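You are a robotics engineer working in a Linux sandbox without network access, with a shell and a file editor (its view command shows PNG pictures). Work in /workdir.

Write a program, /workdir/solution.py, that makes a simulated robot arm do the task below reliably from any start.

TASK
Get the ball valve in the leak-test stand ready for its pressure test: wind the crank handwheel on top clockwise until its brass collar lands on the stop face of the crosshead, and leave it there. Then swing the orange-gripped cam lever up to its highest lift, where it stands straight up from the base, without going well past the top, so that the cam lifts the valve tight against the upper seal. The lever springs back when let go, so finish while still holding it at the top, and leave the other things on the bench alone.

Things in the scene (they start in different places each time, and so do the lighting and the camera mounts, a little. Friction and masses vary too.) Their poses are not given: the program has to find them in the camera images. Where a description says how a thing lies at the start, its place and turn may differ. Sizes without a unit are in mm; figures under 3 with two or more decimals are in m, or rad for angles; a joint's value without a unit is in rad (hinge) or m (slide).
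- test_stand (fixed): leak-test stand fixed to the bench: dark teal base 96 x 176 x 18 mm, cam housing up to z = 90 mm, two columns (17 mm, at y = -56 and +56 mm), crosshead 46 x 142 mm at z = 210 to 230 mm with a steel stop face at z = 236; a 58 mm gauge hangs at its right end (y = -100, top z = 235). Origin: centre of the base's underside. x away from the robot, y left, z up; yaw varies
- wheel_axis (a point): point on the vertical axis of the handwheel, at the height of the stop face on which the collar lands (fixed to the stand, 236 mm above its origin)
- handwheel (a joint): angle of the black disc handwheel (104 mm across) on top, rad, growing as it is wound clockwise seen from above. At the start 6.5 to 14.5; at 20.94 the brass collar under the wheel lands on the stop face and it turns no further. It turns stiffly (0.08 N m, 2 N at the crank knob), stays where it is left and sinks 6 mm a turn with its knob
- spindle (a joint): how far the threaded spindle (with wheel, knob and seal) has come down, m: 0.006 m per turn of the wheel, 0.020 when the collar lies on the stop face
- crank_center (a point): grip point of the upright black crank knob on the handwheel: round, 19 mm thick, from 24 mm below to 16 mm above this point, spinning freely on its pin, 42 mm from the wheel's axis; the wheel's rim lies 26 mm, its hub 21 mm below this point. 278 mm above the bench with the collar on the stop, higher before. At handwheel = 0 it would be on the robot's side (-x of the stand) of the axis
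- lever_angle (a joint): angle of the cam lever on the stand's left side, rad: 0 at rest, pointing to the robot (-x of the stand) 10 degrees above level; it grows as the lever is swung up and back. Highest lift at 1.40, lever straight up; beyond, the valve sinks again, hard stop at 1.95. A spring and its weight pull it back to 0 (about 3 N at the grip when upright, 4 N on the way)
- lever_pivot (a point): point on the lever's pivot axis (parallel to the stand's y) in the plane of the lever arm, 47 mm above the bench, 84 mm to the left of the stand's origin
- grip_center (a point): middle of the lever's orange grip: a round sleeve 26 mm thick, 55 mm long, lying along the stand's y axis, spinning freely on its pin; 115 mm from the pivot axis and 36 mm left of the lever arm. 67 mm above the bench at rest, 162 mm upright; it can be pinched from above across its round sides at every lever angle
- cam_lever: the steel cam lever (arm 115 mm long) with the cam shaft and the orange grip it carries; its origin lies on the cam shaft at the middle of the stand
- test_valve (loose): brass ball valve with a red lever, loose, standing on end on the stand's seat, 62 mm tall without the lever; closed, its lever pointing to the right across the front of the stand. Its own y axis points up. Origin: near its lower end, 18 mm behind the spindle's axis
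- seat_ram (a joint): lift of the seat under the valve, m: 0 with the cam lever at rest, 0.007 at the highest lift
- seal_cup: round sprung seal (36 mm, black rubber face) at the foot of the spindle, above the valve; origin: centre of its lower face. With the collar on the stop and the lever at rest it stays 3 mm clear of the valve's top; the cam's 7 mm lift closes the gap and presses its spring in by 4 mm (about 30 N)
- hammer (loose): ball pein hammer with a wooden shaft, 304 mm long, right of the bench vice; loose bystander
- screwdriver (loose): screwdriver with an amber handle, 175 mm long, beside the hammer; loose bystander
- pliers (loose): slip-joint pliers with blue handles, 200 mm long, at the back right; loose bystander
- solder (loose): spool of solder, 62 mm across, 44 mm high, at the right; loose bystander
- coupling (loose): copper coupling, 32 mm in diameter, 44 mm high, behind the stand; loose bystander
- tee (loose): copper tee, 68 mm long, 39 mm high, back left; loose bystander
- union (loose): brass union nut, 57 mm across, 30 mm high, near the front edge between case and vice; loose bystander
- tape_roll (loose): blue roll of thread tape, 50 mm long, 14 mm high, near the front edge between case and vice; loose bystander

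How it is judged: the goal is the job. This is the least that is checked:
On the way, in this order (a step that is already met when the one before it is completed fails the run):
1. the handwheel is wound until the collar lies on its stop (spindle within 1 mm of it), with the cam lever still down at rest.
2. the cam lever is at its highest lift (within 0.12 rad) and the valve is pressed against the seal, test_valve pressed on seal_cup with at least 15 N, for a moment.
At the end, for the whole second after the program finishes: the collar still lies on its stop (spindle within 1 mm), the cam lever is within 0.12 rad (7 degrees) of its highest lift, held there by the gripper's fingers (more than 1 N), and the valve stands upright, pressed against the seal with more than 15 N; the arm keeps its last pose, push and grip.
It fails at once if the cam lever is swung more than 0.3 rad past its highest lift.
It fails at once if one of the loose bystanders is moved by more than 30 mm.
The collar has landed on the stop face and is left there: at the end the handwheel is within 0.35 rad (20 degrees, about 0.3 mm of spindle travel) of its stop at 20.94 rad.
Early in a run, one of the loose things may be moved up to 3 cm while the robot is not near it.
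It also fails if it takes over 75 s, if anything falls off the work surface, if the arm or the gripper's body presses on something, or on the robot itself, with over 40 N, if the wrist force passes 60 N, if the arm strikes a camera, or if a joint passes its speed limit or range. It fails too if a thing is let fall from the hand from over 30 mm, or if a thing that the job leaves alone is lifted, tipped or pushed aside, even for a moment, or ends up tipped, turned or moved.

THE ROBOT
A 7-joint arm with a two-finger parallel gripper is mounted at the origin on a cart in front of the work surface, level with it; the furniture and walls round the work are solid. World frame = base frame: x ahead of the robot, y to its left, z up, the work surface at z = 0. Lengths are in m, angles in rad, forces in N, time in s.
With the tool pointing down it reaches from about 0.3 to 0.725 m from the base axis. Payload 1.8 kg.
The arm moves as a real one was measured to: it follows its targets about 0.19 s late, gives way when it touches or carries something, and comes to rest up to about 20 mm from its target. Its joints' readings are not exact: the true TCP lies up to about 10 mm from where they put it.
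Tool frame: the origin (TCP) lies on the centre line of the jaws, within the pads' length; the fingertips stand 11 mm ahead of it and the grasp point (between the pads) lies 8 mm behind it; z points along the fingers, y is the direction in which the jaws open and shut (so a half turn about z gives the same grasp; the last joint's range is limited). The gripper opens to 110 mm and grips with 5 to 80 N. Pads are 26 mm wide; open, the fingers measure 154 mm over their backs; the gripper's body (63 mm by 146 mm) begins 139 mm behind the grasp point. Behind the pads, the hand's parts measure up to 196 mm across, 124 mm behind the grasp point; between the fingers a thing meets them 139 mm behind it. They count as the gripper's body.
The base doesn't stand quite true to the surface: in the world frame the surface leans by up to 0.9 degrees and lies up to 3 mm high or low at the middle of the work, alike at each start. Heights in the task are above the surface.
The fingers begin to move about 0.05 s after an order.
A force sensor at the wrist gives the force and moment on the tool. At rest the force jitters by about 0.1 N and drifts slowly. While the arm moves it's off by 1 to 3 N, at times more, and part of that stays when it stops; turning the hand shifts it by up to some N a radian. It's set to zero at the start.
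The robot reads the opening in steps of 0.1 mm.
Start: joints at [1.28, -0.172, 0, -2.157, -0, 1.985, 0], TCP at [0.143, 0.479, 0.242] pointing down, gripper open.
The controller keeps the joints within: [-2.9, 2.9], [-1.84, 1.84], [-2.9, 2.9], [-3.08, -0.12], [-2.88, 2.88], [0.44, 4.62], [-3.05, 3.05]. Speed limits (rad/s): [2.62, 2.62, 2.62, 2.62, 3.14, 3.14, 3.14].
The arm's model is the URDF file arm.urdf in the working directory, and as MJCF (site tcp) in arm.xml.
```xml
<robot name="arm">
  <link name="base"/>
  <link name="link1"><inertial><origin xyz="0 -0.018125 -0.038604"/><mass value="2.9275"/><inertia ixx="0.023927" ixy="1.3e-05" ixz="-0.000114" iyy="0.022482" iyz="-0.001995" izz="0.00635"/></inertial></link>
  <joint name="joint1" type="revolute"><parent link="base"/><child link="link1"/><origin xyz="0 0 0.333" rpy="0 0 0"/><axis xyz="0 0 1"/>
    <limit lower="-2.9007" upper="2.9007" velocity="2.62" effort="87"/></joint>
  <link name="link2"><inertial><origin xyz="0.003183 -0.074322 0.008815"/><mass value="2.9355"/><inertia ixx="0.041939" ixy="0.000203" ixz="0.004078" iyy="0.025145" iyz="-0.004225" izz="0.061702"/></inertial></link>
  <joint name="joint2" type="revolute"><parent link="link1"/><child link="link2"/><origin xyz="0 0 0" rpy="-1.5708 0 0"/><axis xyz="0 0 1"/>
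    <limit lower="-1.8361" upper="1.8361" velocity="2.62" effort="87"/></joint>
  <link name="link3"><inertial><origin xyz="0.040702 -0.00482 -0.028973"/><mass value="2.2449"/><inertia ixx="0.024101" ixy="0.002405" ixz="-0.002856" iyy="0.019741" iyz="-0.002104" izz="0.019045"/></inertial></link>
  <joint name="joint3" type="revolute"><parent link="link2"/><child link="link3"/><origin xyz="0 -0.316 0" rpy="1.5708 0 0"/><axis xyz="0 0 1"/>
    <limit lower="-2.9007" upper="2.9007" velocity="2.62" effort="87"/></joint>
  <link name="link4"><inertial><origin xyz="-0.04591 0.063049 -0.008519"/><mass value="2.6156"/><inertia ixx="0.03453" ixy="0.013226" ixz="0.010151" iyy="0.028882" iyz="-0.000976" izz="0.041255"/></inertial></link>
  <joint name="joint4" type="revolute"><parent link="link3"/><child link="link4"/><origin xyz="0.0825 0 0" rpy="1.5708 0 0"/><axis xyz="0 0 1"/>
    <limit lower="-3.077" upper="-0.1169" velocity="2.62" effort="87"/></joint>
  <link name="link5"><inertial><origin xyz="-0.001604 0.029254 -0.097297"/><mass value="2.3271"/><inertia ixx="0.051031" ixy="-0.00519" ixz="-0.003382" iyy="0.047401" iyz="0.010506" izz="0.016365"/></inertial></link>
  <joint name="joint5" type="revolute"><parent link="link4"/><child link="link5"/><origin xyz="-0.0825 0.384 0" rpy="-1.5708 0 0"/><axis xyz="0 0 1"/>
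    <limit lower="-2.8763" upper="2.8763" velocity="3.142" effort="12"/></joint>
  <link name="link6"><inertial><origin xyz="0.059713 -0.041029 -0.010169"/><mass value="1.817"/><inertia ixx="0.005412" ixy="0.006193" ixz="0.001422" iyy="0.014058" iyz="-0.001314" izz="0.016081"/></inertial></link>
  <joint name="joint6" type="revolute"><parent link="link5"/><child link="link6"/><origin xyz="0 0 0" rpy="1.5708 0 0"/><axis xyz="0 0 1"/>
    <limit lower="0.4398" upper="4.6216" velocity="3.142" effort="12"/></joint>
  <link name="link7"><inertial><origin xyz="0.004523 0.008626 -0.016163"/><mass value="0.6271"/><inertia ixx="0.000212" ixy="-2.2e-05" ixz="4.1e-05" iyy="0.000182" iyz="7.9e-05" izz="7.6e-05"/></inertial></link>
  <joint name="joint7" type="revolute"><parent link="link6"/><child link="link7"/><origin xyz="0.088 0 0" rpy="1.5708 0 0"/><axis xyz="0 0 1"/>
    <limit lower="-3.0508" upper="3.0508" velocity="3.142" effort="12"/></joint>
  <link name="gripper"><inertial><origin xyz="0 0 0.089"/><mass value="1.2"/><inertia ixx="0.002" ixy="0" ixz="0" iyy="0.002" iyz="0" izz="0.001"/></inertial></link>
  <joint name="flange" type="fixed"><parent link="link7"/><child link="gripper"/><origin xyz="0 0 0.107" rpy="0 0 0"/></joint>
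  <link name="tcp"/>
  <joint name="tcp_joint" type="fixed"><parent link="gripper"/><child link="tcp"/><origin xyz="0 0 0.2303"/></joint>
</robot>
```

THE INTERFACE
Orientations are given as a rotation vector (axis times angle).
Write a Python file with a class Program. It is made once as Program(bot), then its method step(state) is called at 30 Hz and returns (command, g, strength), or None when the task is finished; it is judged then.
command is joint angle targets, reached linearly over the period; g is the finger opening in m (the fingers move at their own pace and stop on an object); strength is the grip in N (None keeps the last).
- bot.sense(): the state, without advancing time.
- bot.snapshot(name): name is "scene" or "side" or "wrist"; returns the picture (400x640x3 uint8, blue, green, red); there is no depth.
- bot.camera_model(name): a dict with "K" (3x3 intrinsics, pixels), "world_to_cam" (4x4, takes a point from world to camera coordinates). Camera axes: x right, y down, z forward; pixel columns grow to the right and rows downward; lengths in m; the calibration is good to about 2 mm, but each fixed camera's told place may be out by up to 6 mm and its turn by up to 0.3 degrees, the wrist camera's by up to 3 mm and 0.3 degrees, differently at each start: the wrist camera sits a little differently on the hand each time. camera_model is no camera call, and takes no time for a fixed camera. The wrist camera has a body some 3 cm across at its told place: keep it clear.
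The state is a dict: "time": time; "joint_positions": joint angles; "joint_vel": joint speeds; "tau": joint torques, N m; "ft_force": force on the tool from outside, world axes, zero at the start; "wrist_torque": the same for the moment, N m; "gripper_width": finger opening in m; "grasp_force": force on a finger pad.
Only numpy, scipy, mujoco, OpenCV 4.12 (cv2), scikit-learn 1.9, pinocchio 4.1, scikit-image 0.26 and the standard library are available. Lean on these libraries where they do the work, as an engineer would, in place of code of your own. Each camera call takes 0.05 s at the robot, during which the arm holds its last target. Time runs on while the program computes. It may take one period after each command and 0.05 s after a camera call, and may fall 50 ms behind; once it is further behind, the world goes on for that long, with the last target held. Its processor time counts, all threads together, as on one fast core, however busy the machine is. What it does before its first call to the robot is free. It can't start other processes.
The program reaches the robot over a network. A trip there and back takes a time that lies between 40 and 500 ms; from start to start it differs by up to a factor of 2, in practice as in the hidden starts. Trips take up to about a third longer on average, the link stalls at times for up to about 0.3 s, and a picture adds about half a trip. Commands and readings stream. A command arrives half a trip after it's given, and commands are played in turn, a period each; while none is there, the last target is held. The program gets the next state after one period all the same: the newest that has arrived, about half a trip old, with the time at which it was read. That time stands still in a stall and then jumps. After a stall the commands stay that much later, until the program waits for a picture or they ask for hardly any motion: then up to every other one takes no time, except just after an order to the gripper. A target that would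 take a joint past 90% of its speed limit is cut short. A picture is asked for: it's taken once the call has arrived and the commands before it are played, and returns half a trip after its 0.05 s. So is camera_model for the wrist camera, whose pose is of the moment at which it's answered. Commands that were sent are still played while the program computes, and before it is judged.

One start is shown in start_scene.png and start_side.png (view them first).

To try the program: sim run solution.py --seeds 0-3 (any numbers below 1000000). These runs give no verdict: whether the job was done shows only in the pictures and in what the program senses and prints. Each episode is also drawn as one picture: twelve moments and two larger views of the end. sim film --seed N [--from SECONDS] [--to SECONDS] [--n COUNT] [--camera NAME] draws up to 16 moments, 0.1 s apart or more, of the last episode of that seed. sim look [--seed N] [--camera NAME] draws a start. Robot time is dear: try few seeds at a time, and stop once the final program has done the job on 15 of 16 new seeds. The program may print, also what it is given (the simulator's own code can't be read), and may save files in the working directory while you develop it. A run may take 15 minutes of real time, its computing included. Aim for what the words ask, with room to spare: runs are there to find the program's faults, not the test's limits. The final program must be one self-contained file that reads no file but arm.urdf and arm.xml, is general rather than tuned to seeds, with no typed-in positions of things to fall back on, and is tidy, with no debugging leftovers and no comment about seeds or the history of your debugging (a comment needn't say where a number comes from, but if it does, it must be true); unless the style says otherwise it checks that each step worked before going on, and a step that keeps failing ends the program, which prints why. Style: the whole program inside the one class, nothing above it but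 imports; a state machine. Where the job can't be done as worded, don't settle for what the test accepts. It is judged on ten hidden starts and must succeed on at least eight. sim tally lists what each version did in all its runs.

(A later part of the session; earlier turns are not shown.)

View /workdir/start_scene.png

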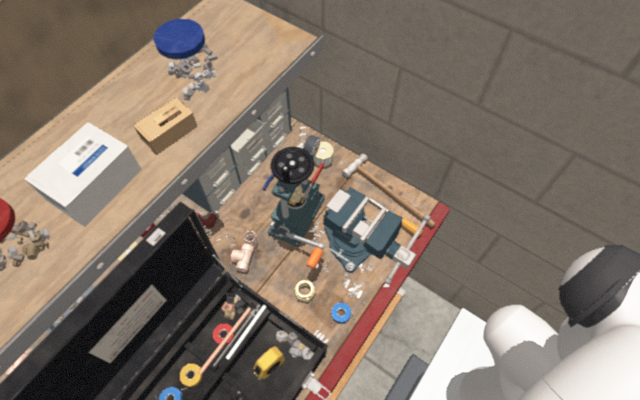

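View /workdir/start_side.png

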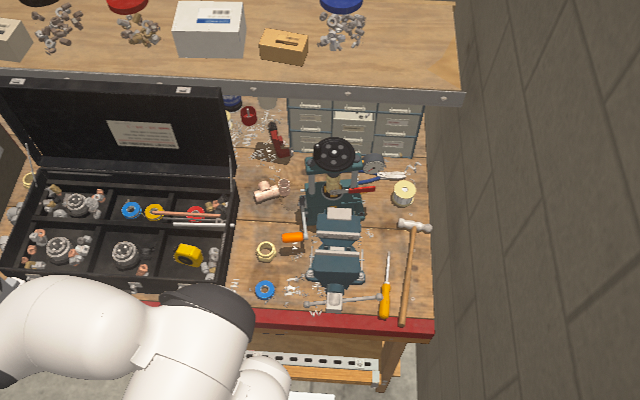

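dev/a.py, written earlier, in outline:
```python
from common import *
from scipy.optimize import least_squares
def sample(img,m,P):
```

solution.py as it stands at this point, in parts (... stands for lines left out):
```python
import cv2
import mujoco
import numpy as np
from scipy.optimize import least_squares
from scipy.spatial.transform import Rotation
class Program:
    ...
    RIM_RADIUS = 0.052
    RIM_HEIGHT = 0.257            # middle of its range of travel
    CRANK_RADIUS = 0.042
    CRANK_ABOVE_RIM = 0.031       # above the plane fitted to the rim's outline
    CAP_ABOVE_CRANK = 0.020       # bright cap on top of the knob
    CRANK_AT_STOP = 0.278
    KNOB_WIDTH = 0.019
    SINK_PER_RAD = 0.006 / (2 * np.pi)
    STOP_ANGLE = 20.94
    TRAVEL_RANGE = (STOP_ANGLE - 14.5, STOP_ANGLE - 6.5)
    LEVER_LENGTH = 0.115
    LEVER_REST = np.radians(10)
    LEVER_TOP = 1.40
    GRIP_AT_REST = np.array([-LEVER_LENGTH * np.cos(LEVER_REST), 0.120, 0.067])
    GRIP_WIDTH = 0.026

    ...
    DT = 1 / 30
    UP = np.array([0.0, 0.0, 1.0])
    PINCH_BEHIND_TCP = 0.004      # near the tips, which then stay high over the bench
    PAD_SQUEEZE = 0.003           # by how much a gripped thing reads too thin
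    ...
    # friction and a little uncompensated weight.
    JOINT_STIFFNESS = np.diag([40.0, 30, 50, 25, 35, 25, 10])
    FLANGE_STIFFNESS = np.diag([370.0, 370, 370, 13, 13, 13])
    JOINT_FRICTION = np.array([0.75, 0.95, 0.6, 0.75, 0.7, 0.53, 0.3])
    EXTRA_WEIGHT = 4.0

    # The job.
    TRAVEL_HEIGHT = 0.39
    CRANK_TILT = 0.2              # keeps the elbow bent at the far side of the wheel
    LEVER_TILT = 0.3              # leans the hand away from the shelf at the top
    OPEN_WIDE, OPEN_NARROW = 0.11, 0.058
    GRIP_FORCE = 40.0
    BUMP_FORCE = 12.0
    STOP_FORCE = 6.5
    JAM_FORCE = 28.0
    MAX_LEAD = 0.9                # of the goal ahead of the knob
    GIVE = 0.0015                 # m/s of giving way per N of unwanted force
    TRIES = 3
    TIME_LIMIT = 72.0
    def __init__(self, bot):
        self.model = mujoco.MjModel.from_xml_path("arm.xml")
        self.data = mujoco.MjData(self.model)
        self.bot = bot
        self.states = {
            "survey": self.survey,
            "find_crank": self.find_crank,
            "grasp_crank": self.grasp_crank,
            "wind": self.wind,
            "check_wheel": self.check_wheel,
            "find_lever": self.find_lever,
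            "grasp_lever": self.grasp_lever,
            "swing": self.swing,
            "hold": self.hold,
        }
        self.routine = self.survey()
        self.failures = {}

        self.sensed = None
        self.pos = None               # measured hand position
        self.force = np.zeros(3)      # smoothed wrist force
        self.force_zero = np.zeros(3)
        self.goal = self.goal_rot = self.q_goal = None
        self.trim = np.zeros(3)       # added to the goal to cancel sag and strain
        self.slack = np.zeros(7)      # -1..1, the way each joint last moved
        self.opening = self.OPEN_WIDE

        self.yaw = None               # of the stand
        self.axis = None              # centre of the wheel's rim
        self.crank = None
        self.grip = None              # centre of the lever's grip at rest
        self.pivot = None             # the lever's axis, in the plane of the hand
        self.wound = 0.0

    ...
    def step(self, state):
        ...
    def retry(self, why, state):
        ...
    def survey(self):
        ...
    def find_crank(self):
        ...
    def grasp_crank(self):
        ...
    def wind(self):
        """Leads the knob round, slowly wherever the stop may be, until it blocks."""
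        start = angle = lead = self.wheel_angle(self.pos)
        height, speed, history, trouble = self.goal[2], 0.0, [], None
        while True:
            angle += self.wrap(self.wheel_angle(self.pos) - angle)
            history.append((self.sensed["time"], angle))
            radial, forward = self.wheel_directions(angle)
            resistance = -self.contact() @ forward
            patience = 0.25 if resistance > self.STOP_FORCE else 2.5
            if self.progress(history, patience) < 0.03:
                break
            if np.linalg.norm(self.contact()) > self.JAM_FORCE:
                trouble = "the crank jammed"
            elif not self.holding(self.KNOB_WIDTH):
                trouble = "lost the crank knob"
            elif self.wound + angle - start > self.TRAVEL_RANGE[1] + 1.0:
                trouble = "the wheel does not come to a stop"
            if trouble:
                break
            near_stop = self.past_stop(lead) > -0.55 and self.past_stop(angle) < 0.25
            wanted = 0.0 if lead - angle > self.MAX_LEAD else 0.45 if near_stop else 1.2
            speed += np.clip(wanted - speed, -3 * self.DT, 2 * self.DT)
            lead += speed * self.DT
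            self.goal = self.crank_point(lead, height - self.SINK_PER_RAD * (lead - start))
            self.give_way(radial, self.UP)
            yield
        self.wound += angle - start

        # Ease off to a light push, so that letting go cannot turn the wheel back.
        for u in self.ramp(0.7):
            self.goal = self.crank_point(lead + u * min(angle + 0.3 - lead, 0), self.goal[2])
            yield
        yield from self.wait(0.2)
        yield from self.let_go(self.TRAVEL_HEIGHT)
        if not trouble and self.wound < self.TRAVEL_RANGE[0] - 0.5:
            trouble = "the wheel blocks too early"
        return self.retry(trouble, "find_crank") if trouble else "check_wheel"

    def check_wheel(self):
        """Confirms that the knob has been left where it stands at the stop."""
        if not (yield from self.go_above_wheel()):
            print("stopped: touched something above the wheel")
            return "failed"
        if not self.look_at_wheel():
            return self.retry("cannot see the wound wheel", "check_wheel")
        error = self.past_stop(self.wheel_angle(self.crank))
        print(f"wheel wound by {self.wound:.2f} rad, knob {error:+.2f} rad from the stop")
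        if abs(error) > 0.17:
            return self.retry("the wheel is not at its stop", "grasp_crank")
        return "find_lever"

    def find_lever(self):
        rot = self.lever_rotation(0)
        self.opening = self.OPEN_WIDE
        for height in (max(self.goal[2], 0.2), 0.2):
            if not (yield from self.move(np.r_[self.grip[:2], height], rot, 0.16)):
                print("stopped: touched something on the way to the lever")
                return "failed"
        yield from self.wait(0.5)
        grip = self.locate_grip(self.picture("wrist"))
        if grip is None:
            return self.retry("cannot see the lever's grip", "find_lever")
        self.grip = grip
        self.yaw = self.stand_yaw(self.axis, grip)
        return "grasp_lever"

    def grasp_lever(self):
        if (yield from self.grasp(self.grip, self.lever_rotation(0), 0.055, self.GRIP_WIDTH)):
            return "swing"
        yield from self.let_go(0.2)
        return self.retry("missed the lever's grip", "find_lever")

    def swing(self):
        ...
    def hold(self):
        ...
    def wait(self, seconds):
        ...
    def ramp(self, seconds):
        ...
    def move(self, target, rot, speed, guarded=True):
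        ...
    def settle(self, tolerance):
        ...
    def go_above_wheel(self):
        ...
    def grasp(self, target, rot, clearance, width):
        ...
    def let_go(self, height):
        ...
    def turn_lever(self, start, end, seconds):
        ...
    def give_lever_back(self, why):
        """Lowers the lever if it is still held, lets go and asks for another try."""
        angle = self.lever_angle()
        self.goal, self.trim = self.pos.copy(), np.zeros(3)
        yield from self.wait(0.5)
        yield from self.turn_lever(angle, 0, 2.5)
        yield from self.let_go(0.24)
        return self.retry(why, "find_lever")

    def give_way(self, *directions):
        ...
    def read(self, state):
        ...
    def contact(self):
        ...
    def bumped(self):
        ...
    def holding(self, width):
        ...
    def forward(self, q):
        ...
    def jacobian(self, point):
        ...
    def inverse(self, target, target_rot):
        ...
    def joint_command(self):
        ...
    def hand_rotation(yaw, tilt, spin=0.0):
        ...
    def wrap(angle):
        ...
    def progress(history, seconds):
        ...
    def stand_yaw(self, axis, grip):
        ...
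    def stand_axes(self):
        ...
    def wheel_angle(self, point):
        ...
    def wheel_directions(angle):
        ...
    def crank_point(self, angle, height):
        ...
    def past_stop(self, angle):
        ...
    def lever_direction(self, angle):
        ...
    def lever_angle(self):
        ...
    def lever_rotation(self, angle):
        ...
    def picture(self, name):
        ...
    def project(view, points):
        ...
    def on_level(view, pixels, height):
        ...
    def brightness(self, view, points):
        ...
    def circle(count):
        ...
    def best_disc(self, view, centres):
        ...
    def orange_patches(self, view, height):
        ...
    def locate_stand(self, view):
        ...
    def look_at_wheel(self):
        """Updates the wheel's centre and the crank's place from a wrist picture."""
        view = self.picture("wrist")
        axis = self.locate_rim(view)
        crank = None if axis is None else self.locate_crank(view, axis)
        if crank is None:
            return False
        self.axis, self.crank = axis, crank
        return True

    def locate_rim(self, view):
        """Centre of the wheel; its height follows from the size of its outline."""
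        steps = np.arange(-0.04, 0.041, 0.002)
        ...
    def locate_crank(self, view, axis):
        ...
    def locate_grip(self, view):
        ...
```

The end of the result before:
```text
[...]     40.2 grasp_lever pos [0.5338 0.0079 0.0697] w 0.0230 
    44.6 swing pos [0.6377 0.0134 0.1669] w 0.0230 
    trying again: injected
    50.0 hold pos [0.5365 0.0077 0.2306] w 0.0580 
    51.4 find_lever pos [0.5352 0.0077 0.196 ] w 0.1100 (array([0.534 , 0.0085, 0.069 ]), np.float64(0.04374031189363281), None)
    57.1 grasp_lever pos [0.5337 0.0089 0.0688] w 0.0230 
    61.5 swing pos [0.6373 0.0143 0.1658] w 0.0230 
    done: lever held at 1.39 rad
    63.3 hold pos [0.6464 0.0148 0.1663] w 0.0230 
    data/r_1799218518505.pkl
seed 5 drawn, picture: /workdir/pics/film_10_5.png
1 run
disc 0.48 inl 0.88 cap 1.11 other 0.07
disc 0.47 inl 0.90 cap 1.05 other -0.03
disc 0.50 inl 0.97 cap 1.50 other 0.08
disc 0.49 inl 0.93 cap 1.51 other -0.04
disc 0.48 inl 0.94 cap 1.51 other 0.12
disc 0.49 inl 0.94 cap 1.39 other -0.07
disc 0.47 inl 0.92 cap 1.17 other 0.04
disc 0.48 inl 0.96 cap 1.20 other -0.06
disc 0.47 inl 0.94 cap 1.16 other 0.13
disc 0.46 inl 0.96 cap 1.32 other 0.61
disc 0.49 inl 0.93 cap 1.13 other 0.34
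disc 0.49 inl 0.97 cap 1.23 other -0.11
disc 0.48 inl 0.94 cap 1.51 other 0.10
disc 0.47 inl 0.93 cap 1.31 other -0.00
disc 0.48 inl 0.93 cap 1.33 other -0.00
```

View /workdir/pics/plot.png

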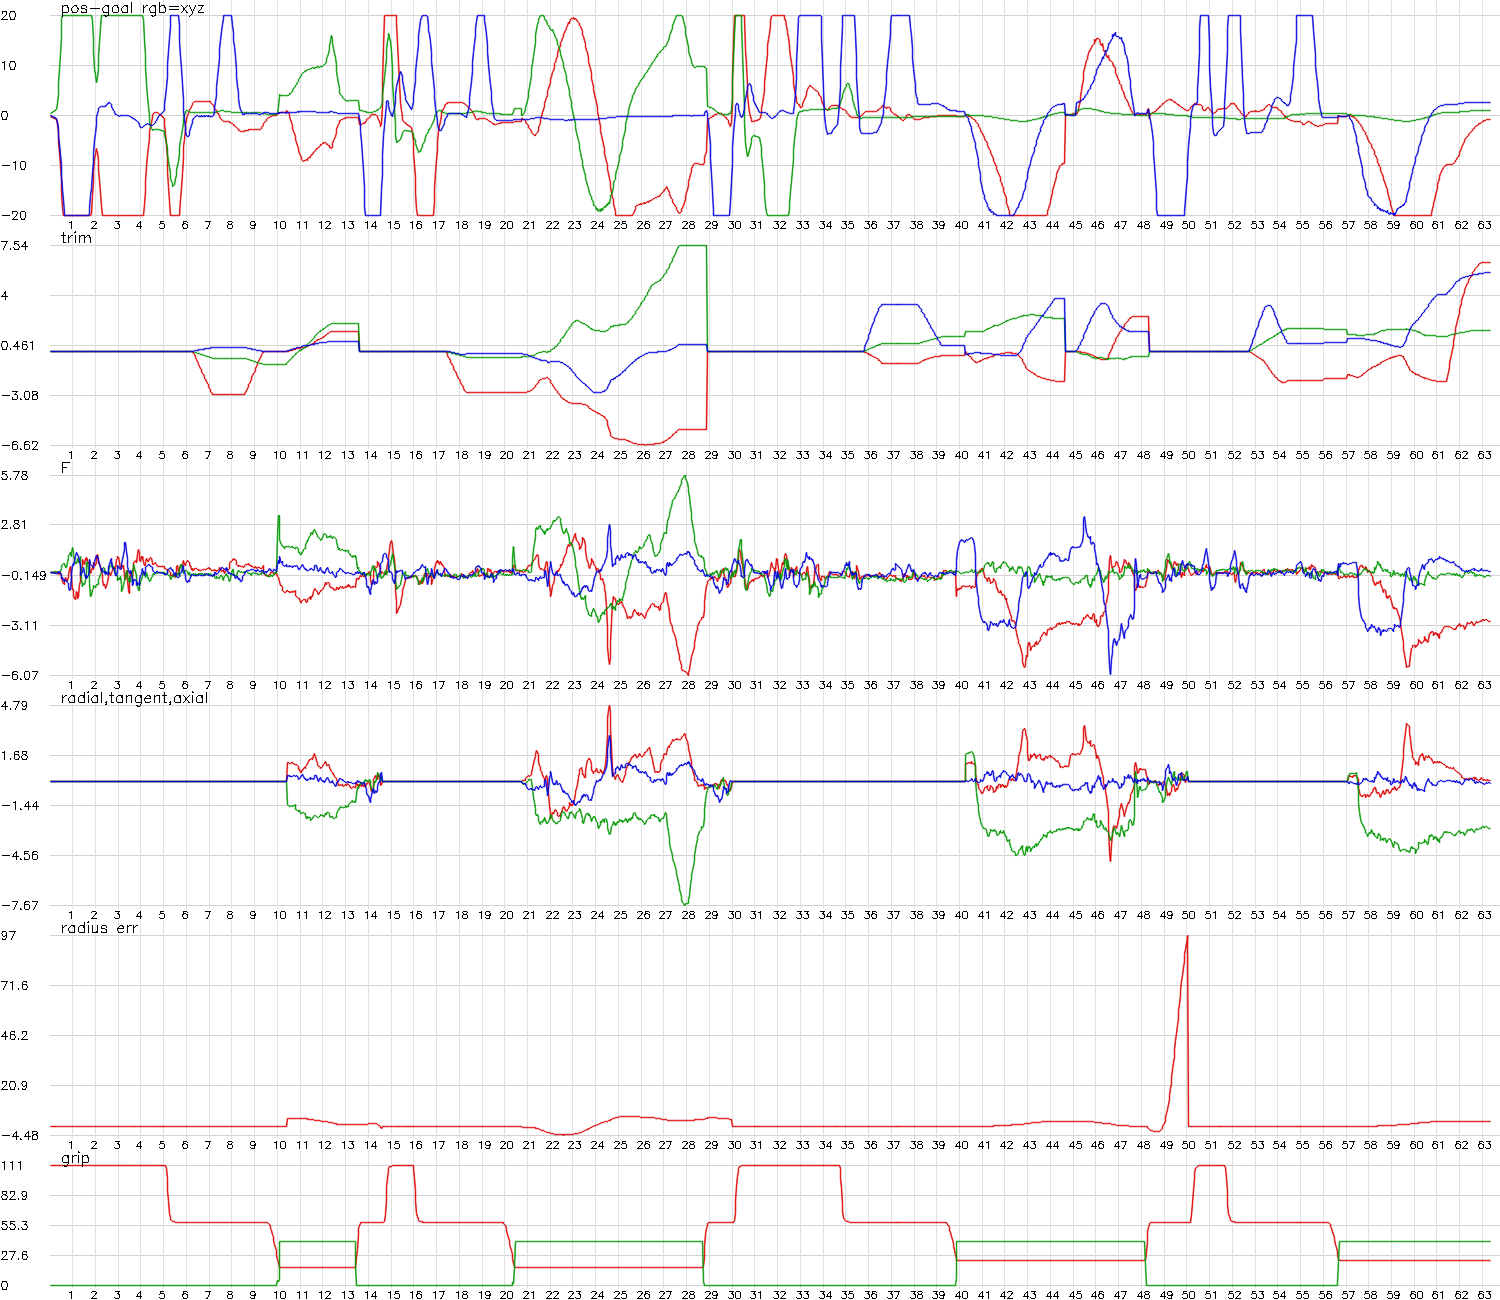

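```bash
cd /workdir; python3 - <<'E'
s=open('solution.py').read()
def R(a,b):
    global s
    assert s.count(a)==1,(s.count(a),a); s=s.replace(a,b)
R('''        self.wound = 0.0
''','''        self.first_angle = None       # of the wheel, as first seen
        self.wound = 0.0              # since then
''')
R('''        if not trouble and self.wound < self.TRAVEL_RANGE[0] - 0.5:
            trouble = "the wheel blocks too early"
''','')
R("if abs(error) > 0.17:","if abs(error) > 0.17 or self.wound < self.TRAVEL_RANGE[0] - 1.0:")
R('''        self.axis, self.crank = axis, crank
''','''        self.axis, self.crank = axis, crank
        angle = self.wheel_angle(crank)
        if self.first_angle is None:
            self.first_angle = angle
        self.wound += self.wrap(angle - self.first_angle - self.wound)
''')
R("Updates the wheel's centre and the crank's place from a wrist picture.","Updates the wheel's centre, the crank's place and the angle wound from a wrist picture.")
R('''        self.opening = self.OPEN_WIDE
        for height in (max(self.goal[2], 0.2), 0.2):''','''        self.opening = self.OPEN_WIDE
        for height in (max(self.goal[2], self.LEVER_LOOK_HEIGHT), self.LEVER_LOOK_HEIGHT):''')
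R("self.let_go(0.2)","self.let_go(self.LEVER_LOOK_HEIGHT)")
R("self.let_go(0.24)","self.let_go(self.LEVER_LOOK_HEIGHT + 0.04)")
R('''    TRAVEL_HEIGHT = 0.39
''','''    TRAVEL_HEIGHT = 0.39
    LEVER_LOOK_HEIGHT = 0.2
''')
R("TRAVEL_RANGE = ","WINDING_RANGE = ")
s=s.replace("self.TRAVEL_RANGE","self.WINDING_RANGE")
open('solution.py','w').write(s)
E
cat solution.py; sim run solution.py --seeds 100-103
```

```text
import cv2
import mujoco
import numpy as np
from scipy.optimize import least_squares
from scipy.spatial.transform import Rotation


class Program:
    """Winds the handwheel down to its stop, then holds the cam lever upright.

    A state machine: every state is a generator that yields once per control
    period and returns the name of the next state. Positions of the hand are
    those of the pinch point between the pads. Units are m, rad, N and s.
    """

    # The stand. Wheel angles grow clockwise from the world's -x axis.
    RIM_RADIUS = 0.052
    RIM_HEIGHT = 0.257            # middle of its range of travel
    CRANK_RADIUS = 0.042
    CRANK_ABOVE_RIM = 0.031       # above the plane fitted to the rim's outline
    CAP_ABOVE_CRANK = 0.020       # bright cap on top of the knob
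    CRANK_AT_STOP = 0.278
    KNOB_WIDTH = 0.019
    SINK_PER_RAD = 0.006 / (2 * np.pi)
    STOP_ANGLE = 20.94
    WINDING_RANGE = (STOP_ANGLE - 14.5, STOP_ANGLE - 6.5)
    LEVER_LENGTH = 0.115
    LEVER_REST = np.radians(10)
    LEVER_TOP = 1.40
    GRIP_AT_REST = np.array([-LEVER_LENGTH * np.cos(LEVER_REST), 0.120, 0.067])
    GRIP_WIDTH = 0.026

    # The robot.
    DT = 1 / 30
    UP = np.array([0.0, 0.0, 1.0])
    PINCH_BEHIND_TCP = 0.004      # near the tips, which then stay high over the bench
    PAD_SQUEEZE = 0.003           # by how much a gripped thing reads too thin
    # The arm acts as springs at the joints and the flange, working against dry
    # friction and a little uncompensated weight.
    JOINT_STIFFNESS = np.diag([40.0, 30, 50, 25, 35, 25, 10])
    FLANGE_STIFFNESS = np.diag([370.0, 370, 370, 13, 13, 13])
    JOINT_FRICTION = np.array([0.75, 0.95, 0.6, 0.75, 0.7, 0.53, 0.3])
    EXTRA_WEIGHT = 4.0

    # The job.
    TRAVEL_HEIGHT = 0.39
    LEVER_LOOK_HEIGHT = 0.2
    CRANK_TILT = 0.2              # keeps the elbow bent at the far side of the wheel
    LEVER_TILT = 0.3              # leans the hand away from the shelf at the top
    OPEN_WIDE, OPEN_NARROW = 0.11, 0.058
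    GRIP_FORCE = 40.0
    BUMP_FORCE = 12.0
    STOP_FORCE = 6.5
    JAM_FORCE = 28.0
    MAX_LEAD = 0.9                # of the goal ahead of the knob
    GIVE = 0.0015                 # m/s of giving way per N of unwanted force
    TRIES = 3
    TIME_LIMIT = 72.0

    def __init__(self, bot):
        self.model = mujoco.MjModel.from_xml_path("arm.xml")
        self.data = mujoco.MjData(self.model)
        self.bot = bot
        self.states = {
            "survey": self.survey,
            "find_crank": self.find_crank,
            "grasp_crank": self.grasp_crank,
            "wind": self.wind,
            "check_wheel": self.check_wheel,
            "find_lever": self.find_lever,
            "grasp_lever": self.grasp_lever,
            "swing": self.swing,
            "hold": self.hold,
        }
        self.routine = self.survey()
        self.failures = {}

        self.sensed = None
        self.pos = None               # measured hand position
        self.force = np.zeros(3)      # smoothed wrist force
        self.force_zero = np.zeros(3)
        self.goal = self.goal_rot = self.q_goal = None
        self.trim = np.zeros(3)       # added to the goal to cancel sag and strain
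        self.slack = np.zeros(7)      # -1..1, the way each joint last moved
        self.opening = self.OPEN_WIDE

        self.yaw = None               # of the stand
        self.axis = None              # centre of the wheel's rim
        self.crank = None
        self.grip = None              # centre of the lever's grip at rest
        self.pivot = None             # the lever's axis, in the plane of the hand
        self.first_angle = None       # of the wheel, as first seen
        self.wound = 0.0              # since then

    # ------------------------------------------------------------ state machine

    def step(self, state):
        self.read(state)
        if state["time"] > self.TIME_LIMIT:
            print("stopped: out of time")
            return None
        while True:
            try:
                next(self.routine)
                return self.joint_command(), self.opening, self.GRIP_FORCE
            except StopIteration as ended:
                if ended.value not in self.states:
                    return None
                self.routine = self.states[ended.value]()

    def retry(self, why, state):
        """Names the state to try again from, or gives up if this keeps failing."""
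        self.failures[why] = self.failures.get(why, 0) + 1
        if self.failures[why] >= self.TRIES:
            print(f"stopped: {why}")
            return "failed"
        print(f"trying again: {why}")
        return state

    def survey(self):
        """Finds the stand roughly with the two fixed cameras."""
        found = [self.locate_stand(self.picture(name)) for name in ("scene", "side")]
        found = sorted((f for f in found if f), key=lambda f: -f[0])
        if not found:
            yield from self.wait(0.5)
            return self.retry("the fixed cameras do not show the stand", "survey")
        agreed = [f[1:] for f in found if np.linalg.norm(f[2] - found[0][2]) < 0.03]
        self.axis, self.grip = np.mean(agreed, axis=0)
        self.yaw = self.stand_yaw(self.axis, self.grip)
        return "find_crank"

    def find_crank(self):
        if not (yield from self.go_above_wheel()):
            print("stopped: touched something on the way to the wheel")
            return "failed"
        if not self.look_at_wheel():
            return self.retry("cannot see the wheel and its knob", "find_crank")
        return "grasp_crank"

    def grasp_crank(self):
        rot = self.hand_rotation(0, self.CRANK_TILT)
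        # Held high, so that the fingertips pass well above the hub and the rim.
        target = self.crank + 0.006 * self.UP
        if (yield from self.grasp(target, rot, 0.05, self.KNOB_WIDTH)):
            return "wind"
        yield from self.let_go(self.TRAVEL_HEIGHT)
        return self.retry("missed the crank knob", "find_crank")

    def wind(self):
        """Leads the knob round, slowly wherever the stop may be, until it blocks."""
        start = angle = lead = self.wheel_angle(self.pos)
        height, speed, history, trouble = self.goal[2], 0.0, [], None
        while True:
            angle += self.wrap(self.wheel_angle(self.pos) - angle)
            history.append((self.sensed["time"], angle))
            radial, forward = self.wheel_directions(angle)
            resistance = -self.contact() @ forward
            patience = 0.25 if resistance > self.STOP_FORCE else 2.5
            if self.progress(history, patience) < 0.03:
                break
            if np.linalg.norm(self.contact()) > self.JAM_FORCE:
                trouble = "the crank jammed"
            elif not self.holding(self.KNOB_WIDTH):
                trouble = "lost the crank knob"
            elif self.wound + angle - start > self.WINDING_RANGE[1] + 1.0:
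                trouble = "the wheel does not come to a stop"
            if trouble:
                break
            near_stop = self.past_stop(lead) > -0.55 and self.past_stop(angle) < 0.25
            wanted = 0.0 if lead - angle > self.MAX_LEAD else 0.45 if near_stop else 1.2
            speed += np.clip(wanted - speed, -3 * self.DT, 2 * self.DT)
            lead += speed * self.DT
            self.goal = self.crank_point(lead, height - self.SINK_PER_RAD * (lead - start))
            self.give_way(radial, self.UP)
            yield
        self.wound += angle - start

        # Ease off to a light push, so that letting go cannot turn the wheel back.
        for u in self.ramp(0.7):
            self.goal = self.crank_point(lead + u * min(angle + 0.3 - lead, 0), self.goal[2])
            yield
        yield from self.wait(0.2)
        yield from self.let_go(self.TRAVEL_HEIGHT)
        return self.retry(trouble, "find_crank") if trouble else "check_wheel"

    def check_wheel(self):
        """Confirms that the knob has been left where it stands at the stop."""
        if not (yield from self.go_above_wheel()):
            print("stopped: touched something above the wheel")
            return "failed"
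        if not self.look_at_wheel():
            return self.retry("cannot see the wound wheel", "check_wheel")
        error = self.past_stop(self.wheel_angle(self.crank))
        print(f"wheel wound by {self.wound:.2f} rad, knob {error:+.2f} rad from the stop")
        if abs(error) > 0.17 or self.wound < self.WINDING_RANGE[0] - 1.0:
            return self.retry("the wheel is not at its stop", "grasp_crank")
        return "find_lever"

    def find_lever(self):
        rot = self.lever_rotation(0)
        self.opening = self.OPEN_WIDE
        for height in (max(self.goal[2], self.LEVER_LOOK_HEIGHT), self.LEVER_LOOK_HEIGHT):
            if not (yield from self.move(np.r_[self.grip[:2], height], rot, 0.16)):
                print("stopped: touched something on the way to the lever")
                return "failed"
        yield from self.wait(0.5)
        grip = self.locate_grip(self.picture("wrist"))
        if grip is None:
            return self.retry("cannot see the lever's grip", "find_lever")
        self.grip = grip
        self.yaw = self.stand_yaw(self.axis, grip)
        return "grasp_lever"

    def grasp_lever(self):
        if (yield from self.grasp(self.grip, self.lever_rotation(0), 0.055, self.GRIP_WIDTH)):
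            return "swing"
        yield from self.let_go(self.LEVER_LOOK_HEIGHT)
        return self.retry("missed the lever's grip", "find_lever")

    def swing(self):
        """Carries the grip along its arc to the top."""
        self.pivot = self.pos - self.LEVER_LENGTH * self.lever_direction(0)
        self.trim += self.goal - self.pos
        self.goal = self.pos.copy()
        if (yield from self.turn_lever(0, self.LEVER_TOP, 4.0)):
            return "hold"
        return (yield from self.give_lever_back("the lever slipped or jammed"))

    def hold(self):
        """Trims the lever to upright and checks that it stays there in the grasp."""
        steady = 0
        for _ in range(180):
            angle = self.lever_angle()
            error = self.LEVER_TOP - angle
            if not self.holding(self.GRIP_WIDTH):
                break
            steady = steady + 1 if abs(error) < 0.025 else 0
            if steady >= 24:
                print(f"done: lever held at {angle:.2f} rad")
                return "done"
            if abs(error) > 0.012:
                forward = self.lever_direction(angle + np.pi / 2)
                self.trim += self.DT * error * self.LEVER_LENGTH * forward
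            self.give_way(self.lever_direction(angle), self.stand_axes()[:, 1])
            yield
        return (yield from self.give_lever_back("the lever does not stay at the top"))

    # ------------------------------------------------------------------ actions

    def wait(self, seconds):
        for _ in range(round(seconds / self.DT)):
            yield

    def ramp(self, seconds):
        """Smooth progress from 0 to 1, a value per period."""
        count = int(np.ceil(seconds / self.DT))
        u = np.arange(1, count + 1) / count
        return u * u * (3 - 2 * u)

    def move(self, target, rot, speed, guarded=True):
        """Moves on a straight line. False if the hand bumps into something."""
        start, start_rot = self.goal.copy(), self.goal_rot
        turn = (rot * start_rot.inv()).as_rotvec()
        seconds = max(np.linalg.norm(target - start) / speed, np.linalg.norm(turn) / 1.0, 0.4)
        for u in self.ramp(seconds):
            if guarded and self.bumped():
                return False
            self.goal = start + u * (target - start)
            self.goal_rot = Rotation.from_rotvec(u * turn) * start_rot
            yield
        return True

    def settle(self, tolerance):
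        """Trims the command until the hand is at its goal. False on a bump."""
        arrived = False
        for tick in range(75):
            if self.bumped():
                return False
            arrived |= tick * self.DT > 0.4 and np.abs(self.sensed["joint_vel"]).max() < 0.02
            if arrived:
                error = self.goal - self.pos
                if np.linalg.norm(error) < tolerance:
                    break
                self.trim += 1.3 * self.DT * error
            yield
        return np.linalg.norm(self.goal - self.pos) < 0.008

    def go_above_wheel(self):
        """Brings the wrist camera over the wheel's axis and lets the arm come to rest."""
        rot = self.hand_rotation(0, self.CRANK_TILT)
        self.opening = self.OPEN_WIDE
        # After a failure, look from a slightly different place.
        setback = 0.035 + 0.012 * (sum(self.failures.values()) % self.TRIES)
        target = np.array([self.axis[0] - setback, self.axis[1], self.TRAVEL_HEIGHT])
        route = [target]
        if np.linalg.norm(target - self.goal) > 0.3:
            # Gain height on the way, while still short of the things on the bench.
            route.insert(0, np.r_[(0.6 * self.goal + 0.4 * target)[:2], self.TRAVEL_HEIGHT])
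        for point in route:
            if not (yield from self.move(point, rot, 0.2)):
                return False
        yield from self.wait(0.6)
        return True

    def grasp(self, target, rot, clearance, width):
        """Comes down on the target from above and pinches it. True if it is held."""
        self.opening = self.OPEN_NARROW
        for point, speed in ((target + clearance * self.UP, 0.1), (target, 0.05)):
            if not ((yield from self.move(point, rot, speed)) and (yield from self.settle(0.002))):
                return False
        self.force_zero = self.force.copy()
        for u in self.ramp(0.8):
            self.opening = (1 - u) * self.OPEN_NARROW
            yield
        for _ in range(45):
            if self.holding(width):
                yield from self.wait(0.2)
                break
            yield
        return self.holding(width)

    def let_go(self, height):
        """Opens the fingers and rises to the given height."""
        self.opening = self.OPEN_NARROW
        for _ in range(45):
            if self.sensed["gripper_width"] > self.OPEN_NARROW - 0.004:
                break
            yield
        self.goal = self.goal + self.trim
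        self.trim = np.zeros(3)
        yield from self.move(np.r_[self.pos[:2], height], self.goal_rot, 0.1, guarded=False)

    def turn_lever(self, start, end, seconds):
        """Leads the held grip along its arc. False if it slips out or jams."""
        for u in self.ramp(seconds):
            if not self.holding(self.GRIP_WIDTH) or np.linalg.norm(self.contact()) > self.JAM_FORCE:
                return False
            lead = start + u * (end - start)
            self.goal = self.pivot + self.LEVER_LENGTH * self.lever_direction(lead)
            self.goal_rot = self.lever_rotation(lead)
            self.give_way(self.lever_direction(self.lever_angle()), self.stand_axes()[:, 1])
            yield
        yield from self.wait(0.4)
        return True

    def give_lever_back(self, why):
        """Lowers the lever if it is still held, lets go and asks for another try."""
        angle = self.lever_angle()
        self.goal, self.trim = self.pos.copy(), np.zeros(3)
        yield from self.wait(0.5)
        yield from self.turn_lever(angle, 0, 2.5)
        yield from self.let_go(self.LEVER_LOOK_HEIGHT + 0.04)
        return self.retry(why, "find_lever")

    def give_way(self, *directions):
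        """Lets the hand drift along directions in which the mechanism guides it."""
        for direction in directions:
            self.trim += self.GIVE * self.DT * (self.contact() @ direction) * direction

    # ------------------------------------------------------------------ the arm

    def read(self, state):
        self.sensed = state
        self.pos, rot = self.forward(state["joint_positions"])
        self.force += 0.4 * (state["ft_force"] - self.force)
        if self.goal is None:
            self.goal, self.goal_rot = self.pos.copy(), rot
            self.q_goal = np.array(state["joint_positions"])

    def contact(self):
        return self.force - self.force_zero

    def bumped(self):
        return np.linalg.norm(self.contact()) > self.BUMP_FORCE

    def holding(self, width):
        thickness = self.sensed["gripper_width"] + self.PAD_SQUEEZE
        return abs(thickness - width) < 0.005 and self.sensed["grasp_force"] > 5

    def forward(self, q):
        self.data.qpos[:] = q
        mujoco.mj_kinematics(self.model, self.data)
        rot = self.data.site_xmat[0].reshape(3, 3)
        return self.data.site_xpos[0] - self.PINCH_BEHIND_TCP * rot[:, 2], Rotation.from_matrix(rot)

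    def jacobian(self, point):
        """Of a point on the hand, in the pose last given to forward."""
        jac = np.zeros((6, 7))
        mujoco.mj_comPos(self.model, self.data)
        mujoco.mj_jac(self.model, self.data, jac[:3], jac[3:], point, self.model.body("gripper").id)
        return jac

    def inverse(self, target, target_rot):
        """Damped least squares from the last solution, keeping the elbow upright."""
        q = self.q_goal.copy()
        for _ in range(4):
            pos, rot = self.forward(q)
            rows = np.vstack([self.jacobian(pos), 0.3 * np.eye(7)[2], 0.01 * np.eye(7)])
            error = np.r_[target - pos, (target_rot * rot.inv()).as_rotvec(), -0.3 * q[2], np.zeros(7)]
            q += np.linalg.lstsq(rows, error, rcond=None)[0]
        low, high = self.model.jnt_range.T
        return np.clip(q, low + 0.06, high - 0.06)

    def joint_command(self):
        """Joint targets, set ahead by as much as friction and sag hold the joints back."""
        q = self.inverse(self.goal + self.trim, self.goal_rot)
        change = np.clip(q - self.q_goal, -1.6 * self.DT, 1.6 * self.DT)
        self.q_goal = self.q_goal + change
        self.slack = np.clip(self.slack + np.clip(change / 0.004, -0.4, 0.4), -1, 1)
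        jac = self.jacobian(self.data.body("gripper").xpos)
        stiffness = self.JOINT_STIFFNESS + jac.T @ self.FLANGE_STIFFNESS @ jac
        torque = self.slack * self.JOINT_FRICTION + self.EXTRA_WEIGHT * jac[2]
        return self.q_goal + np.linalg.solve(stiffness, torque)

    @staticmethod
    def hand_rotation(yaw, tilt, spin=0.0):
        """Fingers down and tilted forward; unspun, the camera is on the far side."""
        return Rotation.from_euler("ZYZ", [yaw, -tilt, spin]) * Rotation.from_euler("X", np.pi)

    # ----------------------------------------------------- geometry of the stand

    @staticmethod
    def wrap(angle):
        return (angle + np.pi) % (2 * np.pi) - np.pi

    @staticmethod
    def progress(history, seconds):
        """Growth of the logged angle in the last seconds; infinite if the log is shorter."""
        now, angle = history[-1]
        return next((angle - old for then, old in reversed(history) if now - then >= seconds), np.inf)

    def stand_yaw(self, axis, grip):
        dx, dy = (grip - axis)[:2]
        return self.wrap(np.arctan2(dy, dx) - np.arctan2(self.GRIP_AT_REST[1], self.GRIP_AT_REST[0]))

    def stand_axes(self):
        return Rotation.from_euler("z", self.yaw).as_matrix()

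    def wheel_angle(self, point):
        return np.arctan2(point[1] - self.axis[1], self.axis[0] - point[0])

    @staticmethod
    def wheel_directions(angle):
        """Outward and clockwise directions at this angle of the wheel."""
        cos, sin = np.cos(angle), np.sin(angle)
        return np.array([-cos, sin, 0.0]), np.array([sin, cos, 0.0])

    def crank_point(self, angle, height):
        return np.r_[(self.axis + self.CRANK_RADIUS * self.wheel_directions(angle)[0])[:2], height]

    def past_stop(self, angle):
        """How far this angle lies past that of the stop, whole turns aside."""
        return self.wrap(angle + self.yaw - self.STOP_ANGLE)

    def lever_direction(self, angle):
        rise = angle + self.LEVER_REST
        return self.stand_axes() @ [-np.cos(rise), 0, np.sin(rise)]

    def lever_angle(self):
        x, _, z = self.stand_axes().T @ (self.pos - self.pivot)
        return np.arctan2(z, -x) - self.LEVER_REST

    def lever_rotation(self, angle):
        """Jaws across the grip, with the camera on the stand's side, away from the case."""
        return self.hand_rotation(self.yaw, self.LEVER_TILT * angle / self.LEVER_TOP, -np.pi / 2)

    # ------------------------------------------------------------------- vision

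    def picture(self, name):
        image = self.bot.snapshot(name)
        camera = self.bot.camera_model(name)
        return {"image": image, "value": image.max(axis=2).astype(np.float32),
                "P": camera["K"] @ camera["world_to_cam"][:3]}

    @staticmethod
    def project(view, points):
        pixels = points @ view["P"][:, :3].T + view["P"][:, 3]
        return pixels[..., :2] / pixels[..., 2:]

    @staticmethod
    def on_level(view, pixels, height):
        """Where the rays through these pixels meet the level plane at this height."""
        back = np.linalg.inv(view["P"][:, :3])
        origin = -back @ view["P"][:, 3]
        rays = pixels @ back[:, :2].T + back[:, 2]
        return origin + rays * (height - origin[2]) / rays[..., 2:]

    def brightness(self, view, points):
        """Image brightness at an n x m array of world points."""
        pixels = self.project(view, points).astype(np.float32)
        return cv2.remap(view["value"], pixels, None, cv2.INTER_LINEAR, borderMode=cv2.BORDER_REPLICATE)

    @staticmethod
    def circle(count):
        angles = np.linspace(0, 2 * np.pi, count, endpoint=False)
        return np.c_[np.cos(angles), np.sin(angles), np.zeros(count)]

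    def best_disc(self, view, centres):
        """Score and place of the centre that best suits a dark disc of the wheel's size."""
        inside, outside = (
            np.log(10 + self.brightness(view, centres[:, None] + radius * self.circle(30)))
            for radius in (self.RIM_RADIUS - 0.007, self.RIM_RADIUS + 0.006))
        scores = np.clip(outside - inside, -0.5, 0.5).mean(axis=1)
        return scores.max(), centres[scores.argmax()]

    def orange_patches(self, view, height):
        """Centres, at this height, of orange patches of the grip's size and shape.

        The wood is orange too, and how vivid it is depends on light and camera, so a
        patch counts only if it keeps its place over a range of saturation thresholds.
        """
        hsv = cv2.cvtColor(view["image"], cv2.COLOR_BGR2HSV)
        centres = []
        for saturation in range(80, 240, 8):
            mask = cv2.inRange(hsv, (5, saturation, 70), (24, 255, 255))
            mask = cv2.morphologyEx(mask, cv2.MORPH_OPEN, np.ones((3, 3), np.uint8))
            for outline in cv2.findContours(mask, cv2.RETR_LIST, cv2.CHAIN_APPROX_SIMPLE)[0]:
                if cv2.contourArea(outline) < 40:
                    continue
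                flat = self.on_level(view, outline[:, 0].astype(float), height)[:, :2].astype(np.float32)
                centre, sides, _ = cv2.minAreaRect(flat)
                filled = cv2.contourArea(flat) > 0.75 * np.prod(sides)
                if filled and 0.044 < max(sides) < 0.072 and 0.017 < min(sides) < 0.037:
                    centres.append([*centre, height])
        centres, patches = np.array(centres), []
        while len(centres):
            same = np.linalg.norm(centres - centres[len(centres) // 2], axis=1) < 0.005
            if same.sum() >= 3:
                patches.append(np.median(centres[same], axis=0))
            centres = centres[~same]
        return patches

    def locate_stand(self, view):
        """Score, wheel centre and grip centre: an orange patch with a dark disc in the right place."""
        spokes = np.hypot(*self.GRIP_AT_REST[:2]) + np.arange(-0.016, 0.017, 0.004)
        bearings = np.arctan2(-self.GRIP_AT_REST[1], -self.GRIP_AT_REST[0]) + np.arange(-1.0, 1.0, 0.02)
        offsets = np.array([[r * np.cos(b), r * np.sin(b), self.RIM_HEIGHT - self.GRIP_AT_REST[2]]
                            for r in spokes for b in bearings])
        found = [(*self.best_disc(view, grip + offsets), grip)
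                 for grip in self.orange_patches(view, self.GRIP_AT_REST[2])]
        return max((f for f in found if f[0] > 0.25), key=lambda f: f[0], default=None)

    def look_at_wheel(self):
        """Updates the wheel's centre, the crank's place and the angle wound from a wrist picture."""
        view = self.picture("wrist")
        axis = self.locate_rim(view)
        crank = None if axis is None else self.locate_crank(view, axis)
        if crank is None:
            return False
        self.axis, self.crank = axis, crank
        angle = self.wheel_angle(crank)
        if self.first_angle is None:
            self.first_angle = angle
        self.wound += self.wrap(angle - self.first_angle - self.wound)
        return True

    def locate_rim(self, view):
        """Centre of the wheel; its height follows from the size of its outline."""
        steps = np.arange(-0.04, 0.041, 0.002)
        grid = np.stack(np.meshgrid(steps, steps, [0.0]), axis=-1).reshape(-1, 3)
        score, centre = self.best_disc(view, self.axis + grid)
        spokes = self.circle(90)
        for reach in (0.007, 0.003):
            radii = self.RIM_RADIUS + np.arange(-reach, reach, 0.00025)
            profile = np.log(10 + self.brightness(view, centre + spokes[:, None] * radii[:, None]))
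            edges = radii[2 + (profile[:, 4:] - profile[:, :-4]).argmax(axis=1)]
            pixels = self.project(view, centre + spokes * edges[:, None])
            fit = least_squares(
                lambda c: np.linalg.norm(self.on_level(view, pixels, c[2]) - c, axis=1) - self.RIM_RADIUS,
                centre, loss="cauchy", f_scale=0.0004, x_scale=0.001)
            centre = fit.x
        good = score > 0.2 and np.mean(abs(fit.fun) < 0.001) > 0.5
        return centre if good and abs(centre[2] - self.RIM_HEIGHT) < 0.035 else None

    def locate_crank(self, view, axis):
        """Grip point of the knob, found as a bright cap ringed by black on the crank circle."""
        top = axis + (self.CRANK_ABOVE_RIM + self.CAP_ABOVE_CRANK) * self.UP
        radii = self.CRANK_RADIUS + np.arange(-0.003, 0.0031, 0.001)
        places = (top + self.circle(360)[:, None] * radii[:, None]).reshape(-1, 3)
        cap = self.brightness(view, places[:, None] + 0.0015 * self.circle(8)).mean(axis=1)
        ring = self.brightness(view, places[:, None] + 0.0065 * self.circle(12)).max(axis=1)
        contrast = np.log((cap + 10) / (ring + 10))
        if contrast.max() < 0.5:
            return None
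        outward = places[contrast.argmax()] - top
        return axis + self.CRANK_RADIUS * outward / np.linalg.norm(outward) + self.CRANK_ABOVE_RIM * self.UP

    def locate_grip(self, view):
        """Centre of the lever's grip; its height follows from that of the wound wheel."""
        height = self.crank[2] - self.CRANK_AT_STOP + self.GRIP_AT_REST[2]
        reach = np.hypot(*self.GRIP_AT_REST[:2])
        patches = [p for p in self.orange_patches(view, height)
                   if np.linalg.norm((p - self.grip)[:2]) < 0.04
                   and abs(np.linalg.norm((p - self.axis)[:2]) - reach) < 0.015]
        return min(patches, key=lambda p: np.linalg.norm(p - self.grip), default=None)
seed 100: ran (46.02 s)
  peaks (forces smoothed over 0.04 s; joint_speed as a share of its limit): {'wrist_N': 8.19, 'joint_speed': 0.51}
  printed:
    wheel wound by 12.92 rad, knob -0.01 rad from the stop
    done: lever held at 1.39 rad
seed 101: ran (44.69 s)
  peaks (forces smoothed over 0.04 s; joint_speed as a share of its limit): {'wrist_N': 8.44, 'joint_speed': 0.47}
  printed:
    wheel wound by 12.65 rad, knob +0.02 rad from the stop
    done: lever held at 1.39 rad
seed 102: ran (46.2 s)
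  peaks (forces smoothed over 0.04 s; joint_speed as a share of its limit): {'wrist_N': 9.22, 'joint_speed': 0.51}
  printed:
    wheel wound by 12.51 rad, knob -0.02 rad from the stop
    done: lever held at 1.39 rad
seed 103: ran (43.08 s)
  peaks (forces smoothed over 0.04 s; joint_speed as a share of its limit): {'wrist_N': 9.73, 'joint_speed': 0.5}
  printed:
    wheel wound by 10.96 rad, knob +0.00 rad from the stop
    done: lever held at 1.39 rad
seed 100 drawn, picture: /workdir/pics/film_14_100.png
seed 101 drawn, picture: /workdir/pics/film_14_101.png
seed 102 drawn, picture: /workdir/pics/film_14_102.png
seed 103 drawn, picture: /workdir/pics/film_14_103.png
4 run
```

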